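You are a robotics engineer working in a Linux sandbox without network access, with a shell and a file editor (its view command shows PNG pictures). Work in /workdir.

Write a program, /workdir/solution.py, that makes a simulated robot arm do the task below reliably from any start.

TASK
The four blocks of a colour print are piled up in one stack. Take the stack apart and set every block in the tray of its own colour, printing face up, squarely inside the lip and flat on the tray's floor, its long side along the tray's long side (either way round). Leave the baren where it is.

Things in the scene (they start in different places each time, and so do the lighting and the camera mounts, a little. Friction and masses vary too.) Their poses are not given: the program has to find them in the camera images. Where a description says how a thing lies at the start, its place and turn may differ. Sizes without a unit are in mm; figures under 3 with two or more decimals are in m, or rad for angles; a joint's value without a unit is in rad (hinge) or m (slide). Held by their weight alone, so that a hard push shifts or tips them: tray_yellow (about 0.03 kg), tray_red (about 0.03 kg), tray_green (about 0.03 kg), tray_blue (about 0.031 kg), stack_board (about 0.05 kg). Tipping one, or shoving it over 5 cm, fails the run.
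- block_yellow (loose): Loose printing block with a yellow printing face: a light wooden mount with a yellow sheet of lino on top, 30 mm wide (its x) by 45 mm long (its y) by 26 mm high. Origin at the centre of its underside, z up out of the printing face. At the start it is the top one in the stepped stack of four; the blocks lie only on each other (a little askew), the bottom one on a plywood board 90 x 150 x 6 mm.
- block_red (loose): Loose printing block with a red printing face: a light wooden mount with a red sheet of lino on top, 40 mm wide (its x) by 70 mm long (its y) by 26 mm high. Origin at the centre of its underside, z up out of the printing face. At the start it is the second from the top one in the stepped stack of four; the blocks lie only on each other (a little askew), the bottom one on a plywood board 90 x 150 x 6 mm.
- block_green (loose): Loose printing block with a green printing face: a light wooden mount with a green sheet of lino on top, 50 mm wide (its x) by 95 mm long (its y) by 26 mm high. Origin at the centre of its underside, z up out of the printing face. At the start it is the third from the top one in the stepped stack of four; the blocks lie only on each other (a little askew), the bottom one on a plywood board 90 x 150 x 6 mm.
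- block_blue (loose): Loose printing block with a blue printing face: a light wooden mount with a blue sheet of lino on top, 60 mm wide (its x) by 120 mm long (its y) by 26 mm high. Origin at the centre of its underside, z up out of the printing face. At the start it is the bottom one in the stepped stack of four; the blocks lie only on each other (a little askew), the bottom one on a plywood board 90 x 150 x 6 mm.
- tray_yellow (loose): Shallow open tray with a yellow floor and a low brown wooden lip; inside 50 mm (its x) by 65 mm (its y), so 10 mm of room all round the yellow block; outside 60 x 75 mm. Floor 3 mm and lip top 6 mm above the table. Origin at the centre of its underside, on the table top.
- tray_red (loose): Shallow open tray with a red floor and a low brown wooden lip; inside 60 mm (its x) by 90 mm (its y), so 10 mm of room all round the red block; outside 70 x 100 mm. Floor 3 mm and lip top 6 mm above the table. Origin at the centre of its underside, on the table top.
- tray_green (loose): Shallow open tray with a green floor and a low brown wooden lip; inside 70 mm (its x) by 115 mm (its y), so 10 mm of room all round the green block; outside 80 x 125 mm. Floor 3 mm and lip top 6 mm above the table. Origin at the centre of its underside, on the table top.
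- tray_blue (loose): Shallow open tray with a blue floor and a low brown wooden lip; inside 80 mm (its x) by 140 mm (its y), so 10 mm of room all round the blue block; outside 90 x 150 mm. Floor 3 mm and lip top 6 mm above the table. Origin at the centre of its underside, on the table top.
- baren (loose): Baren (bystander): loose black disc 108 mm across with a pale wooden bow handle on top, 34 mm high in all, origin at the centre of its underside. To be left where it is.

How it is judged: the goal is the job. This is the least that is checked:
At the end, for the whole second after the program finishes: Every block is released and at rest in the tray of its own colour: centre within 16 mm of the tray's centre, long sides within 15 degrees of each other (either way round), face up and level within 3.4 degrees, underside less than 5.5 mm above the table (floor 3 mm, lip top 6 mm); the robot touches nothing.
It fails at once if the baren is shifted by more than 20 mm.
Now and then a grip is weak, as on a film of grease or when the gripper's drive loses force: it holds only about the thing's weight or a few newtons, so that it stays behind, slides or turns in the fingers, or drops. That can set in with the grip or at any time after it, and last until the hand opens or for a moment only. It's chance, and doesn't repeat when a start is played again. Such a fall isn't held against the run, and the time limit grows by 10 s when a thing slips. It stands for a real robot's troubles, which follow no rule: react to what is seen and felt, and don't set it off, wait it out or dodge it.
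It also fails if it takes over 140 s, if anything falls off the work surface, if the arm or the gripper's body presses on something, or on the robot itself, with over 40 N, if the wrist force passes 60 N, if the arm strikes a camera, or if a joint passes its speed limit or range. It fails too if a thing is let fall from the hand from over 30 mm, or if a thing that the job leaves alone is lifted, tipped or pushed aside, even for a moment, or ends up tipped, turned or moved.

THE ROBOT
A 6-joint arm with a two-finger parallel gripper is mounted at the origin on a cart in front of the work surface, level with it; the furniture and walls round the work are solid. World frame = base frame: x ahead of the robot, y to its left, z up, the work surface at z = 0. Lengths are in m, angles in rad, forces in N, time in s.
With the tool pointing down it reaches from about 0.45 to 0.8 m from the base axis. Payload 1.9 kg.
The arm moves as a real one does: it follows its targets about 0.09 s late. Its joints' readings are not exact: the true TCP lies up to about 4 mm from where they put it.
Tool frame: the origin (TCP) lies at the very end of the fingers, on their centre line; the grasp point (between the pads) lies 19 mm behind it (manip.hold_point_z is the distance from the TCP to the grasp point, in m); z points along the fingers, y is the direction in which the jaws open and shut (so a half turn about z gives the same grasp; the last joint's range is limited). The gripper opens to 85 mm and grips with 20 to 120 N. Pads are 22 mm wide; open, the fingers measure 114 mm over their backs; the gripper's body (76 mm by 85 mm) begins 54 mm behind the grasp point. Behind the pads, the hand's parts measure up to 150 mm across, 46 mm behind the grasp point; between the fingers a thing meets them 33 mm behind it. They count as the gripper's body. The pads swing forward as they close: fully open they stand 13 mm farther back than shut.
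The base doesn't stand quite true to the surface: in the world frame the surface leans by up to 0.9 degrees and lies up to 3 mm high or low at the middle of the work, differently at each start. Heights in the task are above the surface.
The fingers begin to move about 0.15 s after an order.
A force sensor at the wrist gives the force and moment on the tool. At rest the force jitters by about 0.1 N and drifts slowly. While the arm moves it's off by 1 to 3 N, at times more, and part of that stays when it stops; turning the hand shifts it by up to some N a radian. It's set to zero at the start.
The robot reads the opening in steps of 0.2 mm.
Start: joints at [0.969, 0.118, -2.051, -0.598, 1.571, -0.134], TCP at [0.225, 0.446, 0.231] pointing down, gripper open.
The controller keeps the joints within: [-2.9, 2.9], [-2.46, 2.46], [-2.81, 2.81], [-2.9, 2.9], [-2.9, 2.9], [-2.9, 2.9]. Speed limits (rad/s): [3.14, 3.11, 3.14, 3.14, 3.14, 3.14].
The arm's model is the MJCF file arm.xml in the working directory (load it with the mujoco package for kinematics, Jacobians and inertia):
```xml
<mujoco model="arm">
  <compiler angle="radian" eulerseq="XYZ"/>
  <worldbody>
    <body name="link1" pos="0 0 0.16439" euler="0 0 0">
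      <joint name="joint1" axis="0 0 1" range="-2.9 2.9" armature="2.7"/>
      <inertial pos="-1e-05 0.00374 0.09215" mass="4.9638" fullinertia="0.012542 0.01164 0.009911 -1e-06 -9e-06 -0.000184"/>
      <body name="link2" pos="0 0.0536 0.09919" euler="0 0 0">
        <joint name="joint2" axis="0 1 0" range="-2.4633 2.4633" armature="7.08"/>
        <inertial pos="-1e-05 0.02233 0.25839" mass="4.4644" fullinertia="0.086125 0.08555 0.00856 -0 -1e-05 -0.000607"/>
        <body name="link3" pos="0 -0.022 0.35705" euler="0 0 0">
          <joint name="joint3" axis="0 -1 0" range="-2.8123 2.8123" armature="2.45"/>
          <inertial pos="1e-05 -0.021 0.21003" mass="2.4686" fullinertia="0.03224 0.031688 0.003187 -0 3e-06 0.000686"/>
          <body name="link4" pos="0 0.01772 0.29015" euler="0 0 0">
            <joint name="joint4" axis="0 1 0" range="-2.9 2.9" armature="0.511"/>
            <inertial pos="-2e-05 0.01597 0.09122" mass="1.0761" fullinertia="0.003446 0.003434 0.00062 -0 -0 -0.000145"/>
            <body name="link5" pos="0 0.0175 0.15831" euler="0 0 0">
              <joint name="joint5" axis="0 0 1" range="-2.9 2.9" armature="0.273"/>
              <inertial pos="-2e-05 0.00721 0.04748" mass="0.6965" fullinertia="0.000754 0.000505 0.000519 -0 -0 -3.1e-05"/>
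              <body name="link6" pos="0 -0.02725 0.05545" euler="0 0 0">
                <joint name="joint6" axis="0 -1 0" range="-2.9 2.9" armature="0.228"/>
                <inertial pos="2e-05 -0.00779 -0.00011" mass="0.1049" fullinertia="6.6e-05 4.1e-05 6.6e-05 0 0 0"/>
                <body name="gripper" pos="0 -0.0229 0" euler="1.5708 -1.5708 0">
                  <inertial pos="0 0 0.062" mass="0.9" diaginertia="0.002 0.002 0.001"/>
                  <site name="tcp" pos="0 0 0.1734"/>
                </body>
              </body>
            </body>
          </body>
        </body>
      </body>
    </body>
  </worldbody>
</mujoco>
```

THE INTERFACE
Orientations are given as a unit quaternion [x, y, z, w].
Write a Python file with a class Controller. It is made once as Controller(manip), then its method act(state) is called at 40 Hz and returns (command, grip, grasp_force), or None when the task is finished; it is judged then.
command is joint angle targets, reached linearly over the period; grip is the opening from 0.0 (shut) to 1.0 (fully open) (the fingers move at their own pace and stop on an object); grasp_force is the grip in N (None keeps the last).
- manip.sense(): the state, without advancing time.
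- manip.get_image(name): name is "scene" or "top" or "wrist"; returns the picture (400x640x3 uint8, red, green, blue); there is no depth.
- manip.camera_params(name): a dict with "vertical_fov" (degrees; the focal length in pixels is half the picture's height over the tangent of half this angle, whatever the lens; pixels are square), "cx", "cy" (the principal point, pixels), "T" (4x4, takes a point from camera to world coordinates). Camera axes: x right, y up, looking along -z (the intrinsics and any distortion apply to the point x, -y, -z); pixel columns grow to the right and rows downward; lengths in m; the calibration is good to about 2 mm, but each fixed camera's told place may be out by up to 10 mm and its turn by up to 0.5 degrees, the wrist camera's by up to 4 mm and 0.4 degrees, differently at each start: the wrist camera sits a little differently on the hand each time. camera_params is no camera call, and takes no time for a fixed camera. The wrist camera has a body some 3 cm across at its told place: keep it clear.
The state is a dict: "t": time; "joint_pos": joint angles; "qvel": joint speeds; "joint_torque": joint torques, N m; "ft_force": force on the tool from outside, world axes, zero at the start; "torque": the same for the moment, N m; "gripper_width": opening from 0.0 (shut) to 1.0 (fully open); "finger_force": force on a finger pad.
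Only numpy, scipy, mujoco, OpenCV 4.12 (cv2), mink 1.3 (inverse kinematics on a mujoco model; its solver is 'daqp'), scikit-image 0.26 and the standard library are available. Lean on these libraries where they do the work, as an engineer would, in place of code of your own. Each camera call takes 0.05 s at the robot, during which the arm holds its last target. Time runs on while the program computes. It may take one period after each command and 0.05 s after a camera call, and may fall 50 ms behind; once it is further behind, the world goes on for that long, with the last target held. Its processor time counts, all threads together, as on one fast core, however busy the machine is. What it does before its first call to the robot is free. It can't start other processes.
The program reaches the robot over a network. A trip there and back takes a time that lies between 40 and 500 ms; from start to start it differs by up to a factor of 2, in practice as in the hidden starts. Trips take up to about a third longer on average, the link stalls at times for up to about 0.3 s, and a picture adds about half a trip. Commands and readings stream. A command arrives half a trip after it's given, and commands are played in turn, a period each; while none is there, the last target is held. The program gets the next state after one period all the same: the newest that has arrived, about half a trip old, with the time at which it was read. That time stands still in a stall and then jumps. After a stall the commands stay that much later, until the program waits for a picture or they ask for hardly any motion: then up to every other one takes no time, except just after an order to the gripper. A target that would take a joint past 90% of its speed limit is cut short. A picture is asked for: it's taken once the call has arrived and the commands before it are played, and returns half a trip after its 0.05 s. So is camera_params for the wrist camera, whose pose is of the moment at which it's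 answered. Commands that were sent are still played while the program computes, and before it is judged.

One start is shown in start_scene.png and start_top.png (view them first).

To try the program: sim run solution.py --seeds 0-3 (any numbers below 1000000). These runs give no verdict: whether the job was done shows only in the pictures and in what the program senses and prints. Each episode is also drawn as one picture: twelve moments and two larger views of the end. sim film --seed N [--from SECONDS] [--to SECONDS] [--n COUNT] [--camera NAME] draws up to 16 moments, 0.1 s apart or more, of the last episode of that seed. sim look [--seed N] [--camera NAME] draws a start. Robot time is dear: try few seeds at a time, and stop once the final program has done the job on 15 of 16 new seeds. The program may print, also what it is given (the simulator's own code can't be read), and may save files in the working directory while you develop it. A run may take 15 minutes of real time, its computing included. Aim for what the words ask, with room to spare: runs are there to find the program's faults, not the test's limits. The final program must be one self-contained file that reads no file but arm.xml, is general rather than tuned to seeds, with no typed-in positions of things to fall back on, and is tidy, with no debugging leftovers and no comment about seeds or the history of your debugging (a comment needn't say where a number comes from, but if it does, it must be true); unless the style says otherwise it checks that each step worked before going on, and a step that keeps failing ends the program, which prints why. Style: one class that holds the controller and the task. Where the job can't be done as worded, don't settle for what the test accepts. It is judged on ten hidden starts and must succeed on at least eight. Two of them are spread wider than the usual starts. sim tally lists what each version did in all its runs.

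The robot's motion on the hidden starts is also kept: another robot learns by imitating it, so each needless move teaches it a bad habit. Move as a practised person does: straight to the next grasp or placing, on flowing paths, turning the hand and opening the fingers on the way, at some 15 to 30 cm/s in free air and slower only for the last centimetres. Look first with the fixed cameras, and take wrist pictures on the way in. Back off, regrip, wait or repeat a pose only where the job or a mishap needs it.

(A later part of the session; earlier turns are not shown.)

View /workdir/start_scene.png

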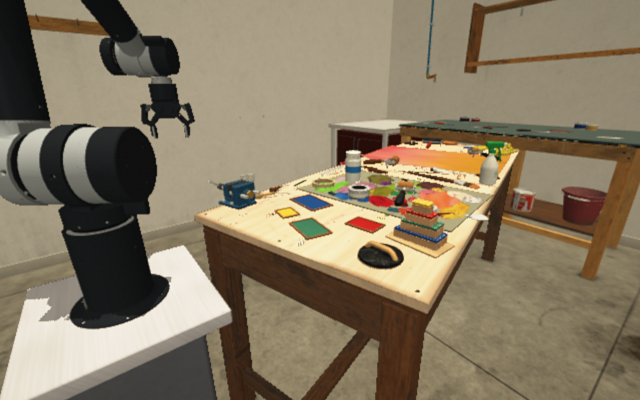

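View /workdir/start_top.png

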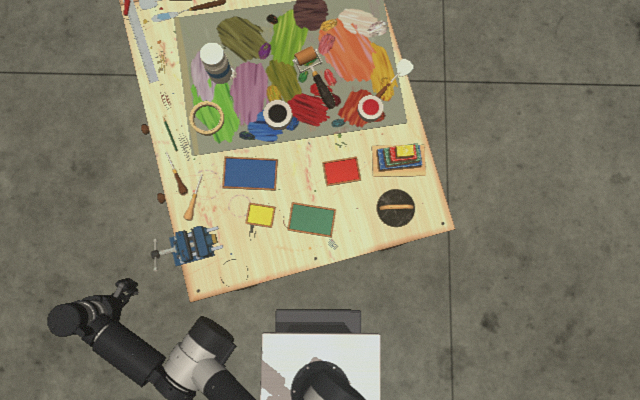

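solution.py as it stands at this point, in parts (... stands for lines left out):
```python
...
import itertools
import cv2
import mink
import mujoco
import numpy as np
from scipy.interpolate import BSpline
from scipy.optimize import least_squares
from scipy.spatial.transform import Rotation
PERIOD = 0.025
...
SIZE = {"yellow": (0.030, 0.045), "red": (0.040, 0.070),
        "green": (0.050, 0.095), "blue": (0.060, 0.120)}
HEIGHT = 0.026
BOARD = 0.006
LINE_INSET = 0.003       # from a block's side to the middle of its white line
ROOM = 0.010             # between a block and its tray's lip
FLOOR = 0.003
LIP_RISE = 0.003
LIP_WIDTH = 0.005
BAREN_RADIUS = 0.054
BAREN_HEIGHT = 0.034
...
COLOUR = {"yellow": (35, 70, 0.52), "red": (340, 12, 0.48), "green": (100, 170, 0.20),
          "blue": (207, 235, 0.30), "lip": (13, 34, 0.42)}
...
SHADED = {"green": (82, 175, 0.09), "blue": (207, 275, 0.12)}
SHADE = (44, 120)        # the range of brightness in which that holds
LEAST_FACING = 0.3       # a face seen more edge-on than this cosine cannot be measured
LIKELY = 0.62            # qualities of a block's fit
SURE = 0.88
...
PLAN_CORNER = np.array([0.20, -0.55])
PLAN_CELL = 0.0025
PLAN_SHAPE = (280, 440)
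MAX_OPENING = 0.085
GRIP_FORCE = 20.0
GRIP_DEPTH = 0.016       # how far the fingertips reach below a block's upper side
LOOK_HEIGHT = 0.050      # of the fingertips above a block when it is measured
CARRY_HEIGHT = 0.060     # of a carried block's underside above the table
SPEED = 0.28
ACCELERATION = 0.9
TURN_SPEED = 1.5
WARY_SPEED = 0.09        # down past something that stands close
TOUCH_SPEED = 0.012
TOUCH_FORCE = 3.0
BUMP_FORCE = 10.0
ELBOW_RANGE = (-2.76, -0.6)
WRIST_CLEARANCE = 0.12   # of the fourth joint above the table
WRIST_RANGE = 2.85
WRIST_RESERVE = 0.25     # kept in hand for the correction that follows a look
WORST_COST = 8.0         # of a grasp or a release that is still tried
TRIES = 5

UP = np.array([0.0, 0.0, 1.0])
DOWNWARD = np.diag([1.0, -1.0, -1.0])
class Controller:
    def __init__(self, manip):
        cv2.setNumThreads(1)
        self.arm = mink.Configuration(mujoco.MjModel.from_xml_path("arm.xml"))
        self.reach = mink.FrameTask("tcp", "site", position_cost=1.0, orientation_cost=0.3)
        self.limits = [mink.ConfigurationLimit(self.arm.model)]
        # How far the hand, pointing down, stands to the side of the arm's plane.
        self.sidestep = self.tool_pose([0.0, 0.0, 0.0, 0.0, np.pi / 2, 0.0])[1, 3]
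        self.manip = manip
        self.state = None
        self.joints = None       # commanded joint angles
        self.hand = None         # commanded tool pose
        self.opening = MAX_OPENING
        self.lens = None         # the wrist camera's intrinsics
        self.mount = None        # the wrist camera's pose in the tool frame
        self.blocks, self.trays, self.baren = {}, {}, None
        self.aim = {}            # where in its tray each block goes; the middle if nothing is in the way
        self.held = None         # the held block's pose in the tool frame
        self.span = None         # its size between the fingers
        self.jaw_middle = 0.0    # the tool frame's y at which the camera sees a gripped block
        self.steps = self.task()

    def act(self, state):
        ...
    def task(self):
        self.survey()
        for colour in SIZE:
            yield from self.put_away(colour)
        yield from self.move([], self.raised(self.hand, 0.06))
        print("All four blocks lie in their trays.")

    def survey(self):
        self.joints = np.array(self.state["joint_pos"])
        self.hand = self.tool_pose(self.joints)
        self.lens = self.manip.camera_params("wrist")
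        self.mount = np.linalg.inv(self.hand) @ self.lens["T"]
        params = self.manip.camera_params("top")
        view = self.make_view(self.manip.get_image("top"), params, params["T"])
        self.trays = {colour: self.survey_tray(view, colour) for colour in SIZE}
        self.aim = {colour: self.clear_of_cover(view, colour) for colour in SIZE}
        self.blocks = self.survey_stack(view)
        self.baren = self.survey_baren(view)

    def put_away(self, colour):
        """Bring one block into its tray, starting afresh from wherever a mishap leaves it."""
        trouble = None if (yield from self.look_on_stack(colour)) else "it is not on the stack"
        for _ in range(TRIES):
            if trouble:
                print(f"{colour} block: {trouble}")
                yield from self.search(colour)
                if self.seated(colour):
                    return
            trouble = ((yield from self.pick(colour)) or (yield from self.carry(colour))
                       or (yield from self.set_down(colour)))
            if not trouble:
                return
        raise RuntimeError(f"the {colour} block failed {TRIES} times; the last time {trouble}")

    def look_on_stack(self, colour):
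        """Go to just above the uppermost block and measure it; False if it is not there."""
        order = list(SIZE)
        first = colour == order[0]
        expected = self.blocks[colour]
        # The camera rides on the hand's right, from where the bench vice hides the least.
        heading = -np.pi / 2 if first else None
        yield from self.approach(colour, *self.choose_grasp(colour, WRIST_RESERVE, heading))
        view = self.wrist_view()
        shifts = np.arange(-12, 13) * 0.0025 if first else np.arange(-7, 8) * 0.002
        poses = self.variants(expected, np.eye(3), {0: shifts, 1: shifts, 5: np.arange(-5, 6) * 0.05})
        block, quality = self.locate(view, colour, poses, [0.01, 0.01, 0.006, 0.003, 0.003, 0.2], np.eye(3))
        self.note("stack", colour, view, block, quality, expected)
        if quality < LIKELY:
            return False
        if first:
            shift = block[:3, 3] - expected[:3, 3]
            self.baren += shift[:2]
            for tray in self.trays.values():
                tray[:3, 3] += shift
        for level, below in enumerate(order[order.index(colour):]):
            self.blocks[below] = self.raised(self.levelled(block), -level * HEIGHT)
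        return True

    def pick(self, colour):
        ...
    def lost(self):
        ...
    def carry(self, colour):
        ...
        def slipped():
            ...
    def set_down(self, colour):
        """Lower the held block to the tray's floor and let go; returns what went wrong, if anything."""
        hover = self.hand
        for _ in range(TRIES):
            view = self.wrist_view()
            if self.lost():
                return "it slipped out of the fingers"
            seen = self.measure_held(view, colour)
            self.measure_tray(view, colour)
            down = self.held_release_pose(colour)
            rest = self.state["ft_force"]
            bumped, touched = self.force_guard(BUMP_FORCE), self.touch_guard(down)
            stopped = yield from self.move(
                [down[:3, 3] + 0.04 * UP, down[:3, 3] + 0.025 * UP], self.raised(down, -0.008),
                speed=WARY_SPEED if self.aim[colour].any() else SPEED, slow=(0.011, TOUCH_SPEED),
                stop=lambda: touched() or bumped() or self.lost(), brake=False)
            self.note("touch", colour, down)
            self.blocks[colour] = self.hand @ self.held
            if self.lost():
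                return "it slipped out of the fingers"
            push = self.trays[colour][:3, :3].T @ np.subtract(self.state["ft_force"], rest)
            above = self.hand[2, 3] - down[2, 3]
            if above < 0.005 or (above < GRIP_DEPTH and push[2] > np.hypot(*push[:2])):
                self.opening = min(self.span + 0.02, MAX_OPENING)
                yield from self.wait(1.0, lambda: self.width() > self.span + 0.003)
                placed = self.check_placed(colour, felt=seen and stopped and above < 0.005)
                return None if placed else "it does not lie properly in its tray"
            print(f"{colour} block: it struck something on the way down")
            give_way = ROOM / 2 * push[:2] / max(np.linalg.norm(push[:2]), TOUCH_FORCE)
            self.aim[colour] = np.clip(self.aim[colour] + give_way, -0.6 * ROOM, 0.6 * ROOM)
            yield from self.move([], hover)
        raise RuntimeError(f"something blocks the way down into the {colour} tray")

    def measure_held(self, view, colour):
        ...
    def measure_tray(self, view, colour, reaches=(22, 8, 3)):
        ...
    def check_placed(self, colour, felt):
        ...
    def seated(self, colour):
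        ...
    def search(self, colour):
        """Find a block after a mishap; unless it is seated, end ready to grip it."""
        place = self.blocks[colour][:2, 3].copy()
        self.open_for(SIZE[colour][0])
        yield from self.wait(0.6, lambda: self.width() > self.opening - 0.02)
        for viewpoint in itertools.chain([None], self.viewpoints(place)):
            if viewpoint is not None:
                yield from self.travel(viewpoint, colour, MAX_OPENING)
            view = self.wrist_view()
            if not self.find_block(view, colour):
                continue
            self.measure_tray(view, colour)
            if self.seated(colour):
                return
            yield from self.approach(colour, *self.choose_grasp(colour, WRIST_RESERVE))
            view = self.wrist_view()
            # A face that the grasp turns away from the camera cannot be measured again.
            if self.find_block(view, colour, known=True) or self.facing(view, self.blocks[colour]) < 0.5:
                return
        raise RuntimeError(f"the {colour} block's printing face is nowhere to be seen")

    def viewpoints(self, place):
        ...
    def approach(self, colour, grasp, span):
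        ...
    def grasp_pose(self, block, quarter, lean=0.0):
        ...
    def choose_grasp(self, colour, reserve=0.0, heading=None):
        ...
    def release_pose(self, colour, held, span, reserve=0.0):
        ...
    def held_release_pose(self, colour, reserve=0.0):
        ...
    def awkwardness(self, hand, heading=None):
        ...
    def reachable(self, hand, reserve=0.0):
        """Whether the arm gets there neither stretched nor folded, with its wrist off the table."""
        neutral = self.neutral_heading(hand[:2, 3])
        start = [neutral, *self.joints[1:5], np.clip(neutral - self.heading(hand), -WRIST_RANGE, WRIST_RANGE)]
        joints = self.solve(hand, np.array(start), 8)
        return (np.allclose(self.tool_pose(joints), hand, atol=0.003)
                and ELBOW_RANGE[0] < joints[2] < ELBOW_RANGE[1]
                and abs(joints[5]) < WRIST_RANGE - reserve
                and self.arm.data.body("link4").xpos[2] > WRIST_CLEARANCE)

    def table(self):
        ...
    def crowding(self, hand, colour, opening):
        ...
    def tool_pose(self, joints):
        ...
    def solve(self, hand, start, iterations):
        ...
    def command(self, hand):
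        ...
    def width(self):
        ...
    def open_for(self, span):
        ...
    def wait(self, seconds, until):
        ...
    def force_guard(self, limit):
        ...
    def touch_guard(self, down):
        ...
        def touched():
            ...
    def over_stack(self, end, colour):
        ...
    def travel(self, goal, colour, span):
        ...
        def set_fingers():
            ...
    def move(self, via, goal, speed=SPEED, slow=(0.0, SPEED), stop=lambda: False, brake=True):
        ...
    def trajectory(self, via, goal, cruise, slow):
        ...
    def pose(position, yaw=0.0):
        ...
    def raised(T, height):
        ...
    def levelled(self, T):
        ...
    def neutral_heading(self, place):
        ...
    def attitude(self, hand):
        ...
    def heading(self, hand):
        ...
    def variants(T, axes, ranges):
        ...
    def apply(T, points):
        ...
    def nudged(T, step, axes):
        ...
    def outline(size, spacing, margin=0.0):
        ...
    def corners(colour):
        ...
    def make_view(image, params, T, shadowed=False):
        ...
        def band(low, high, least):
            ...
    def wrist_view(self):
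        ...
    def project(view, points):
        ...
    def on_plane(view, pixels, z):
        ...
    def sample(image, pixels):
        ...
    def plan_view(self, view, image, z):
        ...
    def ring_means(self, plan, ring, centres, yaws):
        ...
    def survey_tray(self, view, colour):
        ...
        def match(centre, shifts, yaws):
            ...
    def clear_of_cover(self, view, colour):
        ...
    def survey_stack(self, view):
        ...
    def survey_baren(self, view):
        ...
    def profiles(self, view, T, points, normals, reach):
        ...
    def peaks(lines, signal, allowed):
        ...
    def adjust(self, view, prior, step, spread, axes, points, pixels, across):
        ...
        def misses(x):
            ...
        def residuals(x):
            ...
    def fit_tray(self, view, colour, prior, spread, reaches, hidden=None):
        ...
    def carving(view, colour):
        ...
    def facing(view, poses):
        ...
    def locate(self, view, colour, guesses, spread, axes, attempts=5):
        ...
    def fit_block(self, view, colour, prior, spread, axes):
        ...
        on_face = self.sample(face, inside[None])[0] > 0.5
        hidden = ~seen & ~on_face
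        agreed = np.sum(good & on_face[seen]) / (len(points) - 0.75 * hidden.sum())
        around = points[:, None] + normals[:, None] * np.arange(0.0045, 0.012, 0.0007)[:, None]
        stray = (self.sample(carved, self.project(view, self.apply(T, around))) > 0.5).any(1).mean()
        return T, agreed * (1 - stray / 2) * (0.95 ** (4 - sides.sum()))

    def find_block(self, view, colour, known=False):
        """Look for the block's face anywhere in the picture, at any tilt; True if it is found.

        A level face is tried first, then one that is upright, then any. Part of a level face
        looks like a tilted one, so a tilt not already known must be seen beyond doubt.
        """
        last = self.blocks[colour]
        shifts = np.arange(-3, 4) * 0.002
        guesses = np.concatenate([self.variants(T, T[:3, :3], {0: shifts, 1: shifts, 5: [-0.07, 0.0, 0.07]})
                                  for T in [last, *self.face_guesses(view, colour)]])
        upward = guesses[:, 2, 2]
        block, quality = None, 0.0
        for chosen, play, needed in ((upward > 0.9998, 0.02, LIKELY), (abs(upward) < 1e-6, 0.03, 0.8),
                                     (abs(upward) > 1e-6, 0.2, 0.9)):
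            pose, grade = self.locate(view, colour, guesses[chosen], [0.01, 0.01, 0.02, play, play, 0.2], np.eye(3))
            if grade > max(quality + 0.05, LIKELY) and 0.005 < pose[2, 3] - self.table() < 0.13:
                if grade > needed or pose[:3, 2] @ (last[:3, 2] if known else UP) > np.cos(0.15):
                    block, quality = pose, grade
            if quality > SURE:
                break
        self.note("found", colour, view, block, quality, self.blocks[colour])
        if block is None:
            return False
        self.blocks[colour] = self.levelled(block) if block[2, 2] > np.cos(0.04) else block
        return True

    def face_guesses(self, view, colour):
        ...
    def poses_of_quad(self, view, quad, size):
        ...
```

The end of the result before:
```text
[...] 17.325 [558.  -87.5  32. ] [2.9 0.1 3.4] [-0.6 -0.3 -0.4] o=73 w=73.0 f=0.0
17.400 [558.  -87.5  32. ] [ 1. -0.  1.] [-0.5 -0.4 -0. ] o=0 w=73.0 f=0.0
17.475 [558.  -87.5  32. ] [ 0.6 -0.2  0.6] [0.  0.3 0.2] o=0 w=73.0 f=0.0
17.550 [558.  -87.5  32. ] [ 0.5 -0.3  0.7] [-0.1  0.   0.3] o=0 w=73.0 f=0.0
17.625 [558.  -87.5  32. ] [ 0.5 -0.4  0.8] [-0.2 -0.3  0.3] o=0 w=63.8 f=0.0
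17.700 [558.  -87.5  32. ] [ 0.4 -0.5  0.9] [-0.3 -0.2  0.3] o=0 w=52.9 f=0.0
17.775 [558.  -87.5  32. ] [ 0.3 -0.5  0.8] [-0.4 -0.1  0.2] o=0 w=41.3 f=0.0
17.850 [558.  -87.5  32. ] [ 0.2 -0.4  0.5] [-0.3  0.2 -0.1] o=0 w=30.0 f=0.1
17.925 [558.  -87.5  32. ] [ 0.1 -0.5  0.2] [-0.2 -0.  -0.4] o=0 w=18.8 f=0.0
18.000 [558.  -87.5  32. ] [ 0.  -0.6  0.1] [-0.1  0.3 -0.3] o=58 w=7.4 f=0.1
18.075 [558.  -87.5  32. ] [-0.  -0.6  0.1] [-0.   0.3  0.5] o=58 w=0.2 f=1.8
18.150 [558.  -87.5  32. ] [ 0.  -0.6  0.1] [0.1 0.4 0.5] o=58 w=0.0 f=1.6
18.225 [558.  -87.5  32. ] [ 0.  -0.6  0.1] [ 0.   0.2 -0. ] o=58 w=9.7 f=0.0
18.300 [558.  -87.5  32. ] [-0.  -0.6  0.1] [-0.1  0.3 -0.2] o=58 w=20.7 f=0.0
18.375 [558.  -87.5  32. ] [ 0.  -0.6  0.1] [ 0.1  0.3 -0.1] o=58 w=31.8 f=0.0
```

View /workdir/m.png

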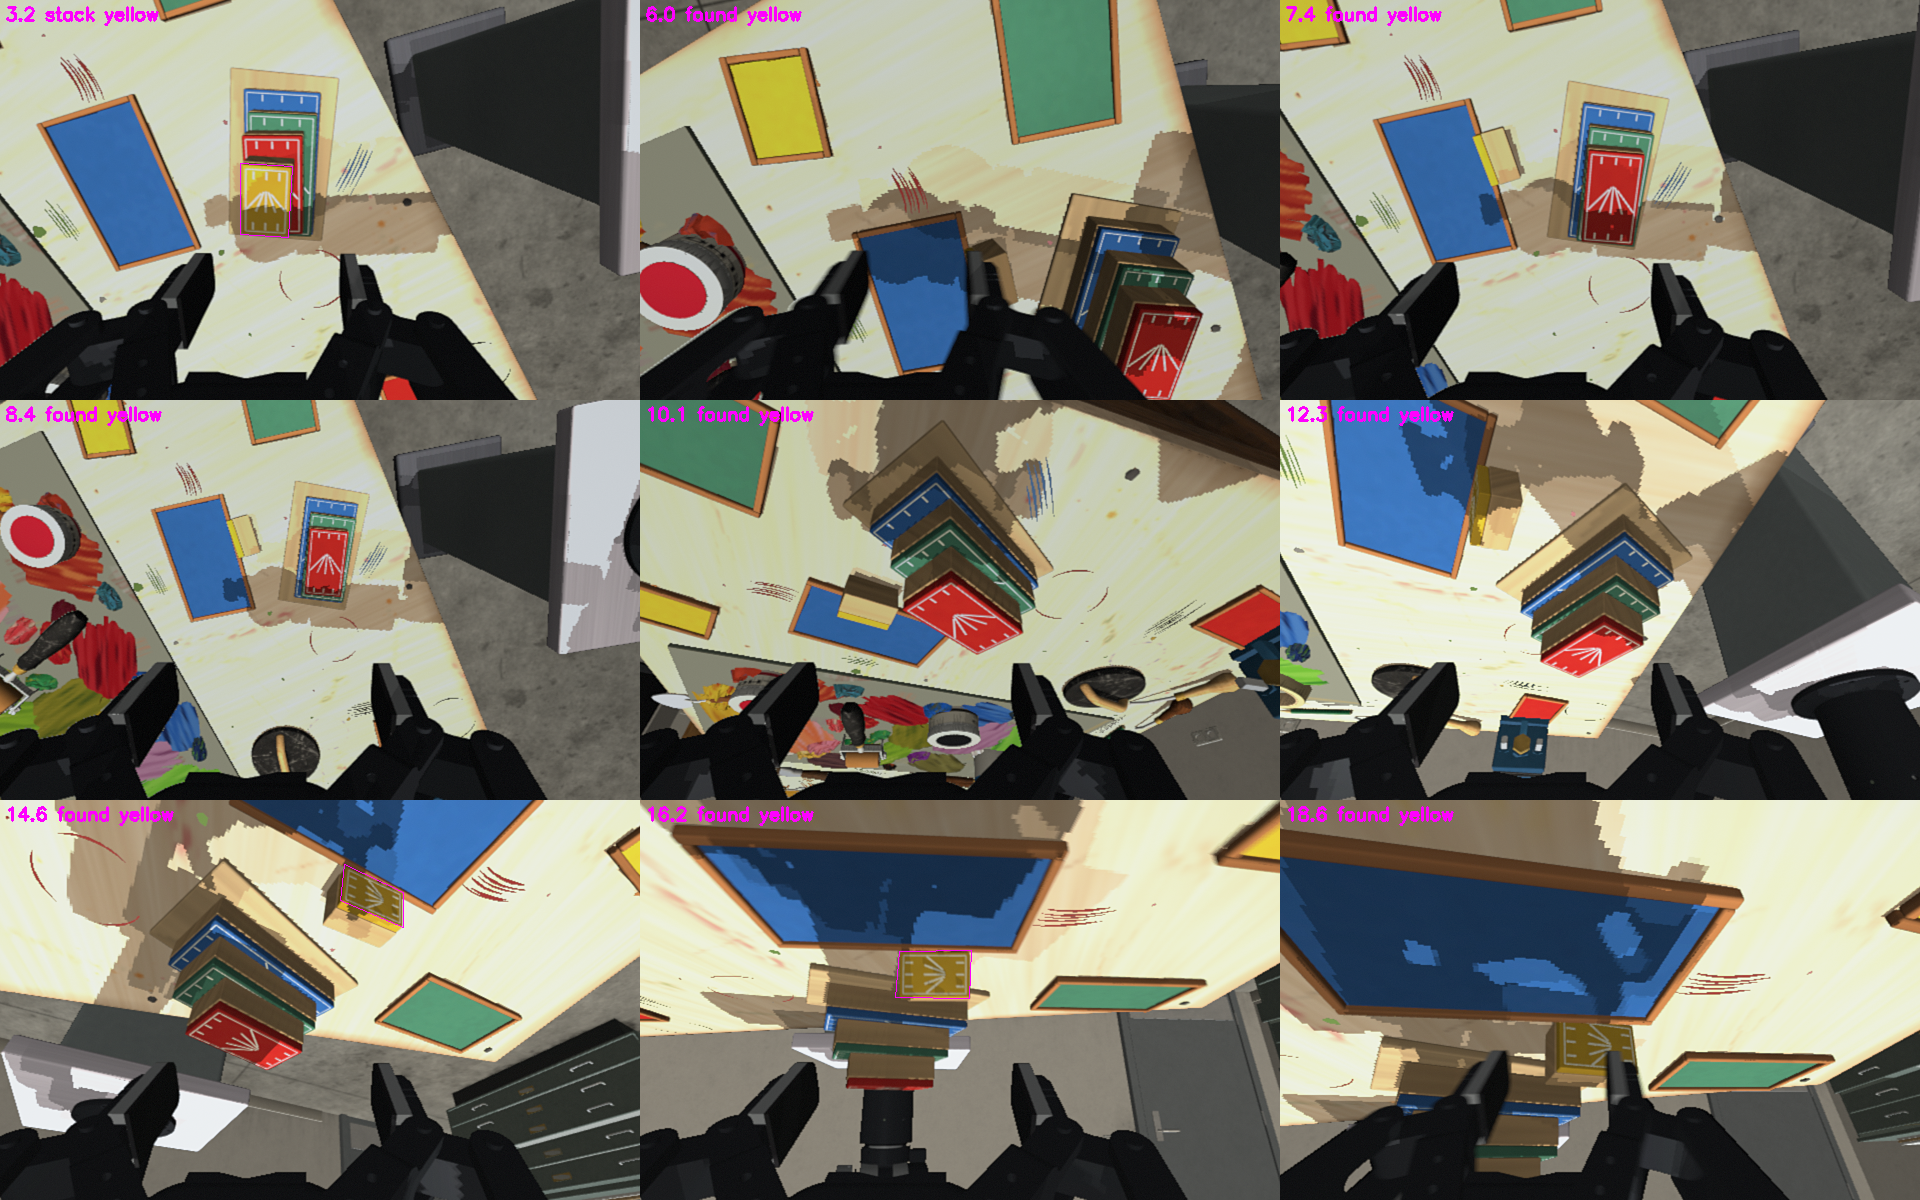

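```bash
cd /workdir; python - <<'E'
s=open('solution.py').read()
def rep(a,b):
    global s
    assert a in s,a
    s=s.replace(a,b)
rep("ELBOW_RANGE = (-2.76, -0.6)","ELBOW_RANGE = (-2.76, -0.8)")
rep('''        self.arm = mink.Configuration(mujoco.MjModel.from_xml_path("arm.xml"))
''','''        model = mujoco.MjModel.from_xml_path("arm.xml")
        model.joint("joint3").range[1] = ELBOW_RANGE[1] / 2  # never through the stretched arm
        self.arm = mink.Configuration(model)
''')
rep("mink.ConfigurationLimit(self.arm.model)","mink.ConfigurationLimit(model)")
rep("start = [neutral, *self.joints[1:5],","start = [neutral, *self.home[1:5],")
rep('''        self.joints = np.array(self.state["joint_pos"])
''','''        self.home = self.joints = np.array(self.state["joint_pos"])
''')
rep('''        self.joints = None ''','''        self.home = None         # the joint angles at the start
        self.joints = None ''')
rep('''            view = self.wrist_view()
            # A face that the grasp turns away from the camera cannot be measured again.
            if self.find_block(view, colour, known=True) or self.facing(view, self.blocks[colour]) < 0.5:
                return
''','''            if self.confirm_block(self.wrist_view(), colour):
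                return
''')
rep('''    def find_block(self, view, colour, known=False):''','''    def confirm_block(self, view, colour):
        """Measure a block again from close by, unless the grasp leaves its face out of sight."""
        found = self.blocks[colour]
        if self.facing(view, found) < 0.5:
            return True
        shifts = np.arange(-4, 5) * 0.002
        guesses = self.variants(found, found[:3, :3], {0: shifts, 1: shifts, 2: 2 * shifts[2:-2]})
        block, quality = self.locate(view, colour, guesses, [0.006, 0.006, 0.006, 0.04, 0.04, 0.06], np.eye(3))
        self.note("found", colour, view, block, quality, self.blocks[colour])
        if quality < 0.8:
            return self.find_block(view, colour) or quality > LIKELY
        self.blocks[colour] = block
        return True

    def find_block(self, view, colour):''')
rep("so a tilt not already known must be seen beyond doubt","so a marked tilt must be seen beyond doubt")
rep("pose[:3, 2] @ (last[:3, 2] if known else UP) > np.cos(0.15)","pose[2, 2] > np.cos(0.15)")
rep("        last = self.blocks[colour]\n","")
rep("[last, *self.face_guesses","[self.blocks[colour], *self.face_guesses")
rep('''            yield from self.put_away(colour)
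''','''            yield from self.put_away(colour)
            x, y = 1000 * (np.linalg.inv(self.trays[colour]) @ self.blocks[colour])[:2, 3]
            print(f"{colour} block: in its tray, {np.hypot(x, y):.0f} mm from the middle")
''')
rep('''        print("All four blocks lie in their trays.")
''','')
rep('''                if self.seated(colour):
                    return
            trouble''','''                if self.seated(colour):
                    return
            trouble''')
open('solution.py','w').write(s)
E
cp solution.py src.py
cat > mk.sh <<'E'
grep -v 'self\.note(\|self\.dbg' src.py > solution.py
(cat src.py; echo "VERB=${1:-1}"; cat devtail.py; [ -n "$2" ] && cat $2) > dev.py
E
sh mk.sh 0; cat solution.py; sim run dev.py --seeds 49;  sim run dev.py --seeds 21
```

```text
"""Take a stack of four printing blocks apart and set each block in the tray of its colour.

The top camera finds the trays, the stack and the baren. The wrist camera measures each block
on the way in (by the white line carved round its face) and, above the tray, the held block and
the tray in one picture, so that calibration errors cancel. The last millimetres are felt.

Poses are 4x4 matrices. A block's frame lies at the centre of its printing face, a tray's at the
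centre of its floor; in both, y runs along the long side and z points up.
"""
import itertools

import cv2
import mink
import mujoco
import numpy as np
from scipy.interpolate import BSpline
from scipy.optimize import least_squares
from scipy.spatial.transform import Rotation

PERIOD = 0.025

# The things, from the top of the stack down: width and length of the blocks.
SIZE = {"yellow": (0.030, 0.045), "red": (0.040, 0.070),
        "green": (0.050, 0.095), "blue": (0.060, 0.120)}
HEIGHT = 0.026
BOARD = 0.006
LINE_INSET = 0.003       # from a block's side to the middle of its white line
ROOM = 0.010             # between a block and its tray's lip
FLOOR = 0.003
LIP_RISE = 0.003
LIP_WIDTH = 0.005
BAREN_RADIUS = 0.054
BAREN_HEIGHT = 0.034

# Hue from, hue to (degrees) and least saturation.
COLOUR = {"yellow": (35, 70, 0.52), "red": (340, 12, 0.48), "green": (100, 170, 0.20),
          "blue": (207, 235, 0.30), "lip": (13, 34, 0.42)}
# In the hand's shadow, glare all but washes these two out.
SHADED = {"green": (82, 175, 0.09), "blue": (207, 275, 0.12)}
SHADE = (44, 120)        # the range of brightness in which that holds
LEAST_FACING = 0.3       # a face seen more edge-on than this cosine cannot be measured
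LIKELY = 0.62            # qualities of a block's fit
SURE = 0.88

# The plan of the work surface that is searched: its corner, cell size and cells in x and y.
PLAN_CORNER = np.array([0.20, -0.55])
PLAN_CELL = 0.0025
PLAN_SHAPE = (280, 440)

MAX_OPENING = 0.085
GRIP_FORCE = 20.0
GRIP_DEPTH = 0.016       # how far the fingertips reach below a block's upper side
LOOK_HEIGHT = 0.050      # of the fingertips above a block when it is measured
CARRY_HEIGHT = 0.060     # of a carried block's underside above the table
SPEED = 0.28
ACCELERATION = 0.9
TURN_SPEED = 1.5
WARY_SPEED = 0.09        # down past something that stands close
TOUCH_SPEED = 0.012
TOUCH_FORCE = 3.0
BUMP_FORCE = 10.0
ELBOW_RANGE = (-2.76, -0.8)
WRIST_CLEARANCE = 0.12   # of the fourth joint above the table
WRIST_RANGE = 2.85
WRIST_RESERVE = 0.25     # kept in hand for the correction that follows a look
WORST_COST = 8.0         # of a grasp or a release that is still tried
TRIES = 5

UP = np.array([0.0, 0.0, 1.0])
DOWNWARD = np.diag([1.0, -1.0, -1.0])


class Controller:
    def __init__(self, manip):
        cv2.setNumThreads(1)
        model = mujoco.MjModel.from_xml_path("arm.xml")
        model.joint("joint3").range[1] = ELBOW_RANGE[1] / 2  # never through the stretched arm
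        self.arm = mink.Configuration(model)
        self.reach = mink.FrameTask("tcp", "site", position_cost=1.0, orientation_cost=0.3)
        self.limits = [mink.ConfigurationLimit(model)]
        # How far the hand, pointing down, stands to the side of the arm's plane.
        self.sidestep = self.tool_pose([0.0, 0.0, 0.0, 0.0, np.pi / 2, 0.0])[1, 3]
        self.manip = manip
        self.state = None
        self.home = None         # the joint angles at the start
        self.joints = None       # commanded joint angles
        self.hand = None         # commanded tool pose
        self.opening = MAX_OPENING
        self.lens = None         # the wrist camera's intrinsics
        self.mount = None        # the wrist camera's pose in the tool frame
        self.blocks, self.trays, self.baren = {}, {}, None
        self.aim = {}            # where in its tray each block goes; the middle if nothing is in the way
        self.held = None         # the held block's pose in the tool frame
        self.span = None         # its size between the fingers
        self.jaw_middle = 0.0    # the tool frame's y at which the camera sees a gripped block
        self.steps = self.task()

    def act(self, state):
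        self.state = state
        try:
            next(self.steps)
        except StopIteration:
            return None
        except RuntimeError as reason:
            print(f"Stopped: {reason}")
            return None
        return self.joints, self.opening / MAX_OPENING, GRIP_FORCE

    # ------------------------------------------------------------------ the task

    def task(self):
        self.survey()
        for colour in SIZE:
            yield from self.put_away(colour)
            x, y = 1000 * (np.linalg.inv(self.trays[colour]) @ self.blocks[colour])[:2, 3]
            print(f"{colour} block: in its tray, {np.hypot(x, y):.0f} mm from the middle")
        yield from self.move([], self.raised(self.hand, 0.06))

    def survey(self):
        self.home = self.joints = np.array(self.state["joint_pos"])
        self.hand = self.tool_pose(self.joints)
        self.lens = self.manip.camera_params("wrist")
        self.mount = np.linalg.inv(self.hand) @ self.lens["T"]
        params = self.manip.camera_params("top")
        view = self.make_view(self.manip.get_image("top"), params, params["T"])
        self.trays = {colour: self.survey_tray(view, colour) for colour in SIZE}
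        self.aim = {colour: self.clear_of_cover(view, colour) for colour in SIZE}
        self.blocks = self.survey_stack(view)
        self.baren = self.survey_baren(view)

    def put_away(self, colour):
        """Bring one block into its tray, starting afresh from wherever a mishap leaves it."""
        trouble = None if (yield from self.look_on_stack(colour)) else "it is not on the stack"
        for _ in range(TRIES):
            if trouble:
                print(f"{colour} block: {trouble}")
                yield from self.search(colour)
                if self.seated(colour):
                    return
            trouble = ((yield from self.pick(colour)) or (yield from self.carry(colour))
                       or (yield from self.set_down(colour)))
            if not trouble:
                return
        raise RuntimeError(f"the {colour} block failed {TRIES} times; the last time {trouble}")

    def look_on_stack(self, colour):
        """Go to just above the uppermost block and measure it; False if it is not there."""
        order = list(SIZE)
        first = colour == order[0]
        expected = self.blocks[colour]
        # The camera rides on the hand's right, from where the bench vice hides the least.
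        heading = -np.pi / 2 if first else None
        yield from self.approach(colour, *self.choose_grasp(colour, WRIST_RESERVE, heading))
        view = self.wrist_view()
        shifts = np.arange(-12, 13) * 0.0025 if first else np.arange(-7, 8) * 0.002
        poses = self.variants(expected, np.eye(3), {0: shifts, 1: shifts, 5: np.arange(-5, 6) * 0.05})
        block, quality = self.locate(view, colour, poses, [0.01, 0.01, 0.006, 0.003, 0.003, 0.2], np.eye(3))
        if quality < LIKELY:
            return False
        if first:
            shift = block[:3, 3] - expected[:3, 3]
            self.baren += shift[:2]
            for tray in self.trays.values():
                tray[:3, 3] += shift
        for level, below in enumerate(order[order.index(colour):]):
            self.blocks[below] = self.raised(self.levelled(block), -level * HEIGHT)
        return True

    def pick(self, colour):
        """Grip the block; returns what went wrong, if anything."""
        grasp, self.span = self.choose_grasp(colour)
        self.held = np.linalg.inv(grasp) @ self.blocks[colour]
        if np.linalg.norm(self.attitude(grasp) - self.attitude(self.hand)) > 0.5:
            yield from self.approach(colour, grasp, self.span)
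        self.open_for(self.span)
        via = [grasp[:3, 3] - back * grasp[:3, 2] for back in (0.050, 0.035)]
        if (yield from self.move(via, grasp, slow=(0.012, 0.07), stop=self.force_guard(BUMP_FORCE))):
            return "the fingers struck something"
        self.opening = 0.0
        yield from self.wait(1.2, lambda: self.width() < self.span + 0.001)
        yield from self.wait(0.2, lambda: self.state["finger_force"] > 0.5 * GRIP_FORCE)
        if abs(self.width() - self.span) > 0.005:
            return "the fingers did not close on it"
        return None

    def lost(self):
        return self.width() < self.span - 0.006

    def carry(self, colour):
        """Bring the held block to above its tray; returns what went wrong, if anything."""
        hover = self.raised(self.held_release_pose(colour, WRIST_RESERVE), CARRY_HEIGHT - FLOOR)
        start, end = self.hand[:3, 3], hover[:3, 3]
        top = np.r_[start[:2], max(start[2] + 0.03, end[2] + 0.005)]
        way = (end - start) * [1, 1, 0]
        way *= min(0.6, 0.12 / max(np.linalg.norm(way), 1e-6))
        via = self.over_stack(end, colour) or [(start + top) / 2, top, top + way]

        def slipped():
            if self.state["finger_force"] > 1.0:
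                self.blocks[colour] = self.tool_pose(self.state["joint_pos"]) @ self.held
            if self.lost():
                self.open_for(self.span)
            return self.lost()
        return "it slipped out of the fingers" if (yield from self.move(via, hover, stop=slipped)) else None

    def set_down(self, colour):
        """Lower the held block to the tray's floor and let go; returns what went wrong, if anything."""
        hover = self.hand
        for _ in range(TRIES):
            view = self.wrist_view()
            if self.lost():
                return "it slipped out of the fingers"
            seen = self.measure_held(view, colour)
            self.measure_tray(view, colour)
            down = self.held_release_pose(colour)
            rest = self.state["ft_force"]
            bumped, touched = self.force_guard(BUMP_FORCE), self.touch_guard(down)
            stopped = yield from self.move(
                [down[:3, 3] + 0.04 * UP, down[:3, 3] + 0.025 * UP], self.raised(down, -0.008),
                speed=WARY_SPEED if self.aim[colour].any() else SPEED, slow=(0.011, TOUCH_SPEED),
                stop=lambda: touched() or bumped() or self.lost(), brake=False)
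            self.blocks[colour] = self.hand @ self.held
            if self.lost():
                return "it slipped out of the fingers"
            push = self.trays[colour][:3, :3].T @ np.subtract(self.state["ft_force"], rest)
            above = self.hand[2, 3] - down[2, 3]
            if above < 0.005 or (above < GRIP_DEPTH and push[2] > np.hypot(*push[:2])):
                self.opening = min(self.span + 0.02, MAX_OPENING)
                yield from self.wait(1.0, lambda: self.width() > self.span + 0.003)
                placed = self.check_placed(colour, felt=seen and stopped and above < 0.005)
                return None if placed else "it does not lie properly in its tray"
            print(f"{colour} block: it struck something on the way down")
            give_way = ROOM / 2 * push[:2] / max(np.linalg.norm(push[:2]), TOUCH_FORCE)
            self.aim[colour] = np.clip(self.aim[colour] + give_way, -0.6 * ROOM, 0.6 * ROOM)
            yield from self.move([], hover)
        raise RuntimeError(f"something blocks the way down into the {colour} tray")

    def measure_held(self, view, colour):
        """Update the block's pose in the hand, where it may have slid or turned; True if seen."""
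        tool = view["tool"]
        axes, expected = tool[:3, :3], tool @ self.held
        sideways = np.arange(-2, 3) * 0.002
        poses = self.variants(expected, axes, {0: sideways, 1: sideways, 2: sideways})
        block, quality = self.locate(view, colour, poses, [0.003, 0.003, 0.003, 0.005, 0.02, 0.015], axes, 1)
        if quality < SURE:
            poses = self.variants(expected, axes, {0: np.arange(-6, 7) * 0.0025, 1: sideways,
                                                   2: np.arange(-1, 7) * 0.003, 4: np.arange(-9, 10) * 0.09})
            slid = self.locate(view, colour, poses, [0.005, 0.003, 0.005, 0.01, 0.2, 0.015], axes, 8)
            if slid[1] > quality + 0.05:
                block, quality = slid
        self.blocks[colour] = block if quality > LIKELY else expected
        self.held = np.linalg.inv(tool) @ self.blocks[colour]
        if quality > SURE:
            self.jaw_middle = self.held[1, 3]
        return quality > LIKELY

    def measure_tray(self, view, colour, reaches=(22, 8, 3)):
        hidden = self.apply(self.blocks[colour], self.corners(colour))
        tray = self.fit_tray(view, colour, self.trays[colour],
                             [0.008, 0.008, 0.004, 0.003, 0.003, 0.06], reaches, hidden)
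        if tray is not None:
            self.trays[colour] = self.levelled(tray)

    def check_placed(self, colour, felt):
        """Look at the block just released; if it is hidden, go by the floor having been felt."""
        view = self.wrist_view()
        expected = self.levelled(self.blocks[colour])
        shifts = np.arange(-4, 5) * 0.0015
        poses = self.variants(expected, np.eye(3), {0: shifts, 1: shifts, 2: [-0.003, 0.0]})
        block, quality = self.locate(view, colour, poses, [0.005, 0.005, 0.003, 0.01, 0.01, 0.1], np.eye(3))
        if quality > LIKELY:
            self.blocks[colour] = block
        elif not self.find_block(view, colour):
            return felt
        self.measure_tray(view, colour, (8, 3))
        return self.seated(colour)

    def seated(self, colour):
        """Whether the block lies face up, squarely and clear of the lip, on its tray's floor."""
        block = np.linalg.inv(self.trays[colour]) @ self.blocks[colour]
        underside = self.apply(block, self.corners(colour)[4:])
        gap = np.min(np.array(SIZE[colour]) / 2 + ROOM - abs(underside[:, :2]))
        return (gap > 0.002 and block[2, 2] > np.cos(0.12) and abs(block[1, 1]) > np.cos(0.1)
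                and abs(block[2, 3] - HEIGHT) < 0.01)

    def search(self, colour):
        """Find a block after a mishap; unless it is seated, end ready to grip it."""
        place = self.blocks[colour][:2, 3].copy()
        self.open_for(SIZE[colour][0])
        yield from self.wait(0.6, lambda: self.width() > self.opening - 0.02)
        for viewpoint in itertools.chain([None], self.viewpoints(place)):
            if viewpoint is not None:
                yield from self.travel(viewpoint, colour, MAX_OPENING)
            view = self.wrist_view()
            if not self.find_block(view, colour):
                continue
            self.measure_tray(view, colour)
            if self.seated(colour):
                return
            yield from self.approach(colour, *self.choose_grasp(colour, WRIST_RESERVE))
            if self.confirm_block(self.wrist_view(), colour):
                return
        raise RuntimeError(f"the {colour} block's printing face is nowhere to be seen")

< truncated lines 305-758 >
...rn PLAN_CORNER + np.array(np.unravel_index(score.argmax(), score.shape)) * PLAN_CELL

    # ------------------------------------------------------------------ fine measurement

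    def profiles(self, view, T, points, normals, reach):
        """Search lines across an outline in the picture: their pixels, half a pixel apart."""
        middle = self.project(view, self.apply(T, points))
        along = self.project(view, self.apply(T, points + 1e-3 * np.cross(UP, normals))) - middle
        outward = self.project(view, self.apply(T, points + 1e-3 * normals)) - middle
        across = along[:, ::-1] * [1, -1] / np.linalg.norm(along, axis=1, keepdims=True)
        across *= np.sign(np.sum(across * outward, axis=1, keepdims=True))
        steps = np.arange(-2 * reach, 2 * reach + 1) / 2
        return middle[:, None] + steps[:, None] * across[:, None], across

    @staticmethod
    def peaks(lines, signal, allowed):
        """On each search line the allowed peak of the signal nearest its middle, to a subpixel."""
        left, mid, right = signal[:, :-2], signal[:, 1:-1], signal[:, 2:]
        peak = (mid >= left) & (mid > right) & allowed[:, 1:-1]
        off_centre = abs(np.arange(mid.shape[1]) - mid.shape[1] // 2)
        at = np.arange(len(lines)), np.where(peak, off_centre, np.inf).argmin(1)
        bend = np.minimum(left[at] - 2 * mid[at] + right[at], -1e-6)
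        fraction = (left[at] - right[at]) / (2 * bend)
        pixels = lines[:, 1:][at] + fraction[:, None] * (lines[:, 1] - lines[:, 0])
        return pixels, peak.any(1)

    def adjust(self, view, prior, step, spread, axes, points, pixels, across):
        """Robust least squares: the step from the prior pose that lays points on their edges."""
        def misses(x):
            T = self.nudged(prior, x * spread, axes)
            return np.sum((self.project(view, self.apply(T, points)) - pixels) * across, axis=1)

        def residuals(x):
            miss = misses(x) / 0.7
            return np.r_[np.sign(miss) * np.sqrt(np.log1p(miss ** 2)), x]

        x = least_squares(residuals, step / spread, method="lm", max_nfev=60, ftol=1e-4).x
        return x * spread, abs(misses(x)) < 1.0

    def fit_tray(self, view, colour, prior, spread, reaches, hidden=None):
        """Fit the border between the tray's floor and its lip; None if too little is seen."""
        points, normals = self.outline(np.array(SIZE[colour]) + 2 * ROOM, 0.003, 0.003)
        camera = self.apply(np.linalg.inv(prior), view["T"][:3, 3])
        points[np.sum((camera - points) * normals, axis=1) > 0, 2] = LIP_RISE
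        free = np.ones(view["value"].shape, np.float32)
        if hidden is not None:
            hull = cv2.convexHull(np.int32(self.project(view, hidden)))
            cv2.fillConvexPoly(free, hull, 0.0)
            cv2.polylines(free, [hull], True, 0.0, 7)
        T, step, spread = prior, np.zeros(6), np.array(spread)
        for reach in reaches:
            lines, across = self.profiles(view, T, points, normals, reach + 2)
            change = np.linalg.norm(np.gradient(self.sample(view["rgb"], lines), axis=1), axis=2)
            floor = self.sample(view[colour], lines) > 0.5
            lip = cv2.dilate(self.sample(view["lip"], lines), np.ones((1, 9)), anchor=(0, 0)) > 0.5
            border = np.roll(floor, 3, 1) & ~np.roll(floor, -3, 1) & lip & (change > 3)
            border &= (change >= cv2.dilate(change, np.ones((1, 5)))) & (self.sample(free, lines) > 0.5)
            border[:, :3] = border[:, -3:] = False
            pixels, seen = self.peaks(lines, change, border)
            if seen.sum() < 10:
                return None
            step, good = self.adjust(view, prior, step, spread, np.eye(3), points[seen],
                                     pixels[seen], across[seen])
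            T = self.nudged(prior, step, np.eye(3))
        return T if good.sum() >= 10 else None

    @staticmethod
    def carving(view, colour):
        """How white each pixel is against its surroundings, the carving, and the faces it is on."""
        key = colour + " carving"
        if key not in view:
            red, green, blue = cv2.split(view["rgb"])
            pale = cv2.min(cv2.min(red, green), blue)
            window = np.ones((7, 7))
            ridge = cv2.morphologyEx(pale, cv2.MORPH_TOPHAT, window)
            whiter = cv2.morphologyEx(pale / (view["value"] + 1), cv2.MORPH_TOPHAT, window) > 0.08
            face = cv2.morphologyEx(view[colour], cv2.MORPH_CLOSE, window)
            carved = (ridge > 0.2 * pale) & (ridge > 8) & whiter & (face > view["lip"])
            view[key] = ridge, np.uint8(carved), face
        return view[key]

    @staticmethod
    def facing(view, poses):
        """The cosine of the angle between a face's normal and its direction to the camera."""
        sight = view["T"][:3, 3] - poses[..., :3, 3]
        return np.sum(sight * poses[..., :3, 2], axis=-1) / np.linalg.norm(sight, axis=-1)

    def locate(self, view, colour, guesses, spread, axes, attempts=5):
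        """Fit the block from the most promising guesses; returns the best pose and its quality.

        A guess is promising if its white line lies on carving and the strip inside it does not.
        """
        guesses = guesses[self.facing(view, guesses) > LEAST_FACING]
        best = (None, 0.0)
        if not len(guesses):
            return best
        near = np.exp(-cv2.distanceTransform(1 - self.carving(view, colour)[1], cv2.DIST_L2, 3) / 2.5)
        size = np.array(SIZE[colour]) - 2 * LINE_INSET
        line = self.outline(size, size.sum() / 14)[0]
        inside = self.outline(size - [0.008, 0.018], size.sum() / 6)[0]
        world = np.vstack([line, inside]) @ guesses[:, :3, :3].transpose(0, 2, 1) + guesses[:, None, :3, 3]
        pixels = self.project(view, world)
        seen = self.sample(near, pixels)
        score = seen[:, :len(line)].mean(1) - 0.5 * seen[:, len(line):].mean(1)
        for _ in range(attempts):
            i = score.argmax()
            if score[i] < 0.05 or best[1] > SURE:
                break
            best = max(best, self.fit_block(view, colour, guesses[i], spread, axes), key=lambda fit: fit[1])
            score[abs(pixels - pixels[i]).max((1, 2)) < 5] = 0.0
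        return best

    def fit_block(self, view, colour, prior, spread, axes):
        """Fit the block's white line; returns the pose and a quality between 0 and 1.

        Against the quality count stretches of the line that are missing on the face, carving
        just outside the line and, more lightly, stretches that something hides.
        """
        ridge, carved, face = self.carving(view, colour)
        size = np.array(SIZE[colour]) - 2 * LINE_INSET
        points, normals = self.outline(size, 0.002, 0.002)
        T, step, spread = prior, np.zeros(6), np.array(spread)
        for reach in (6, 3, 2):
            lines, across = self.profiles(view, T, points, normals, reach)
            white = cv2.GaussianBlur(self.sample(ridge, lines), (7, 1), 1.5)
            pixels, seen = self.peaks(lines, white, self.sample(carved, lines) > 0.3)
            if seen.sum() < 12:
                return None, 0.0
            step, good = self.adjust(view, prior, step, spread, axes, points[seen],
                                     pixels[seen], across[seen])
            T = self.nudged(prior, step, axes)
        sides = np.array([[np.sum(normals[seen][good, axis] == sign) >= 4 for sign in (-1, 1)]
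                          for axis in (0, 1)])
        if not sides.any(1).all() or self.facing(view, T) < LEAST_FACING:
            return None, 0.0
        inside = self.project(view, self.apply(T, points - 0.003 * normals))
        on_face = self.sample(face, inside[None])[0] > 0.5
        hidden = ~seen & ~on_face
        agreed = np.sum(good & on_face[seen]) / (len(points) - 0.75 * hidden.sum())
        around = points[:, None] + normals[:, None] * np.arange(0.0045, 0.012, 0.0007)[:, None]
        stray = (self.sample(carved, self.project(view, self.apply(T, around))) > 0.5).any(1).mean()
        return T, agreed * (1 - stray / 2) * (0.95 ** (4 - sides.sum()))

    def confirm_block(self, view, colour):
        """Measure a block again from close by, unless the grasp leaves its face out of sight."""
        found = self.blocks[colour]
        if self.facing(view, found) < 0.5:
            return True
        shifts = np.arange(-4, 5) * 0.002
        guesses = self.variants(found, found[:3, :3], {0: shifts, 1: shifts, 2: 2 * shifts[2:-2]})
        block, quality = self.locate(view, colour, guesses, [0.006, 0.006, 0.006, 0.04, 0.04, 0.06], np.eye(3))
        if quality < 0.8:
            return self.find_block(view, colour) or quality > LIKELY
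        self.blocks[colour] = block
        return True

    def find_block(self, view, colour):
        """Look for the block's face anywhere in the picture, at any tilt; True if it is found.

        A level face is tried first, then one that is upright, then any. Part of a level face
        looks like a tilted one, so a marked tilt must be seen beyond doubt.
        """
        shifts = np.arange(-3, 4) * 0.002
        guesses = np.concatenate([self.variants(T, T[:3, :3], {0: shifts, 1: shifts, 5: [-0.07, 0.0, 0.07]})
                                  for T in [self.blocks[colour], *self.face_guesses(view, colour)]])
        upward = guesses[:, 2, 2]
        block, quality = None, 0.0
        for chosen, play, needed in ((upward > 0.9998, 0.02, LIKELY), (abs(upward) < 1e-6, 0.03, 0.8),
                                     (abs(upward) > 1e-6, 0.2, 0.9)):
            pose, grade = self.locate(view, colour, guesses[chosen], [0.01, 0.01, 0.02, play, play, 0.2], np.eye(3))
            if grade > max(quality + 0.05, LIKELY) and 0.005 < pose[2, 3] - self.table() < 0.13:
                if grade > needed or pose[2, 2] > np.cos(0.15):
                    block, quality = pose, grade
            if quality > SURE:
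                break
        if block is None:
            return False
        self.blocks[colour] = self.levelled(block) if block[2, 2] > np.cos(0.04) else block
        return True

    def face_guesses(self, view, colour):
        """Rough poses for the patches of carving: lying flat, on a side or an end, or by their shape."""
        _, carved, face = self.carving(view, colour)
        size, table = np.array(SIZE[colour]), self.table() + FLOOR / 2
        highest = max([table, *(T[2, 3] for other, T in self.blocks.items() if other != colour)])
        for mask, extent in ((carved, size - 2 * LINE_INSET), (face, size)):
            contours = cv2.findContours(cv2.dilate(mask, np.ones((3, 3))), cv2.RETR_EXTERNAL,
                                        cv2.CHAIN_APPROX_SIMPLE)[0]
            hulls = [hull for hull in map(cv2.convexHull, contours)
                     if len(hull) >= 4 and cv2.contourArea(hull) > 150]
            hulls.sort(key=lambda hull: -np.count_nonzero(
                cv2.fillConvexPoly(np.zeros_like(carved), hull, 1) & carved))
            for hull in hulls[:2]:
                yield from self.poses_of_quad(view, cv2.approxPolyN(hull, 4).reshape(-1, 2), extent + 0.002)
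                for z in (table + HEIGHT, highest + HEIGHT):
                    centre, _, turn = cv2.minAreaRect(np.float32(self.on_plane(view, hull[:, 0], z)[:, :2]))
                    yield from (self.pose([*centre, z], np.radians(turn + quarter)) for quarter in (0, 90))
            if hulls and mask is carved:
                middle = np.array(cv2.minAreaRect(hulls[0])[0])
                for axis, yaw in itertools.product((0, 1), np.radians(np.arange(0, 360, 12))):
                    lying = self.pose(self.on_plane(view, middle, table + size[axis] / 2), yaw)
                    yield self.nudged(lying, np.pi / 2 * np.eye(6)[4 - axis], lying[:3, :3])

    def poses_of_quad(self, view, quad, size):
        """The poses in which a rectangle of this size, facing the camera, shows as the quad."""
        if len(quad) != 4:
            return []
        flat = (quad - view["centre"]) / abs(view["scale"])
        if cv2.contourArea(np.float32(flat), oriented=True) > 0:
            flat = flat[::-1]
        model = np.array([[-1, -1, 0], [1, -1, 0], [1, 1, 0], [-1, 1, 0]]) * np.r_[size, 0] / 2
        poses = []
        for first in (0, 1):
            _, turns, shifts, _ = cv2.solvePnPGeneric(model, np.roll(flat, first, 0), np.eye(3), None,
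                                                      flags=cv2.SOLVEPNP_IPPE)
            for turn, shift in zip(turns, shifts):
                T = np.eye(4)
                T[:3] = DOWNWARD @ np.c_[cv2.Rodrigues(turn)[0], shift]
                T = view["T"] @ T
                if np.isfinite(T).all() and -0.03 < T[2, 3] < 0.16 and T[2, 2] > -0.4:
                    poses.append(T)
        return poses
seed 49: ran (31.17 s, 0.42 s of it while the program computed)
  peaks (forces smoothed over 0.04 s; joint_speed as a share of its limit): {'wrist_N': 17.85, 'joint_speed': 0.67}
  printed:
    7.5 touch yellow dz=-2.4 F=[-0.8 -0.4  5.5]
    7.9 seated yellow p=[ 1.8 -1.4 25.9] yaw=-0.8 gap=7.9
    yellow block: in its tray, 2 mm from the middle
    13.7 touch red dz=-0.3 F=[-2.5 -1.1  9.6]
    14.0 seated red p=[ 1.7 -2.1 26.7] yaw=-0.1 gap=8.1
    red block: in its tray, 3 mm from the middle
    20.4 touch green dz=-1.2 F=[-2.1  1.4  8. ]
    20.8 seated green p=[ 0.5 -2.1 25.1] yaw=0.4 gap=8.0
    green block: in its tray, 2 mm from the middle
    28.7 touch blue dz=-1.4 F=[-2.4 -0.5  5.2]
    29.1 seated blue p=[ 0.2 -3.1 26.5] yaw=-0.1 gap=7.2
    blue block: in its tray, 3 mm from the middle
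    saved 17
seed 49 drawn, picture: /workdir/pics/film_19_49.png
1 run
seed 21: ran (32.85 s, 0.62 s of it while the program computed)
  peaks (forces smoothed over 0.04 s; joint_speed as a share of its limit): {'wrist_N': 13.62, 'joint_speed': 0.33}
  printed:
    8.3 touch yellow dz=-5.1 F=[-1.5 -0.7  6.9]
    8.7 seated yellow p=[ 2.8  0.6 23. ] yaw=-0.0 gap=7.1
    yellow block: in its tray, 3 mm from the middle
    15.3 touch red dz=-4.2 F=[-1.6 -0.   8.1]
    15.6 seated red p=[-0.7 -0.5 23.3] yaw=-0.1 gap=9.4
    red block: in its tray, 1 mm from the middle
    green block: it slipped out of the fingers
    19.6 found green q=1.00 n=132/132 p=[ 519.9 -105.7   62.7] d=[ -0.2   1.  -10.3] r=[ 0.6 -0.3  0. ]
    19.6 seated green p=[ -52.7 -216.9   53.7] yaw=-10.8 gap=-210.7
    20.7 found green q=0.98 n=129/129 p=[ 519.  -106.2   62.1] d=[ 0.8  0.7 -0.7] r=[ 0.7 -1.1  0. ]
    20.7 seated green p=[ -53.7 -217.4   53. ] yaw=-10.7 gap=-211.4
    24.6 touch green dz=-3.0 F=[-1.9 -0.5  5.7]
    25.0 seated green p=[ 1.1  0.5 23.3] yaw=0.1 gap=9.1
    green block: in its tray, 1 mm from the middle
    30.4 touch blue dz=-0.7 F=[-1.6  0.5  7.4]
    30.8 seated blue p=[ 0.7 -0.5 25.2] yaw=0.1 gap=9.2
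    blue block: in its tray, 1 mm from the middle
    saved 18
seed 21 drawn, picture: /workdir/pics/film_20_21.png
1 run
```

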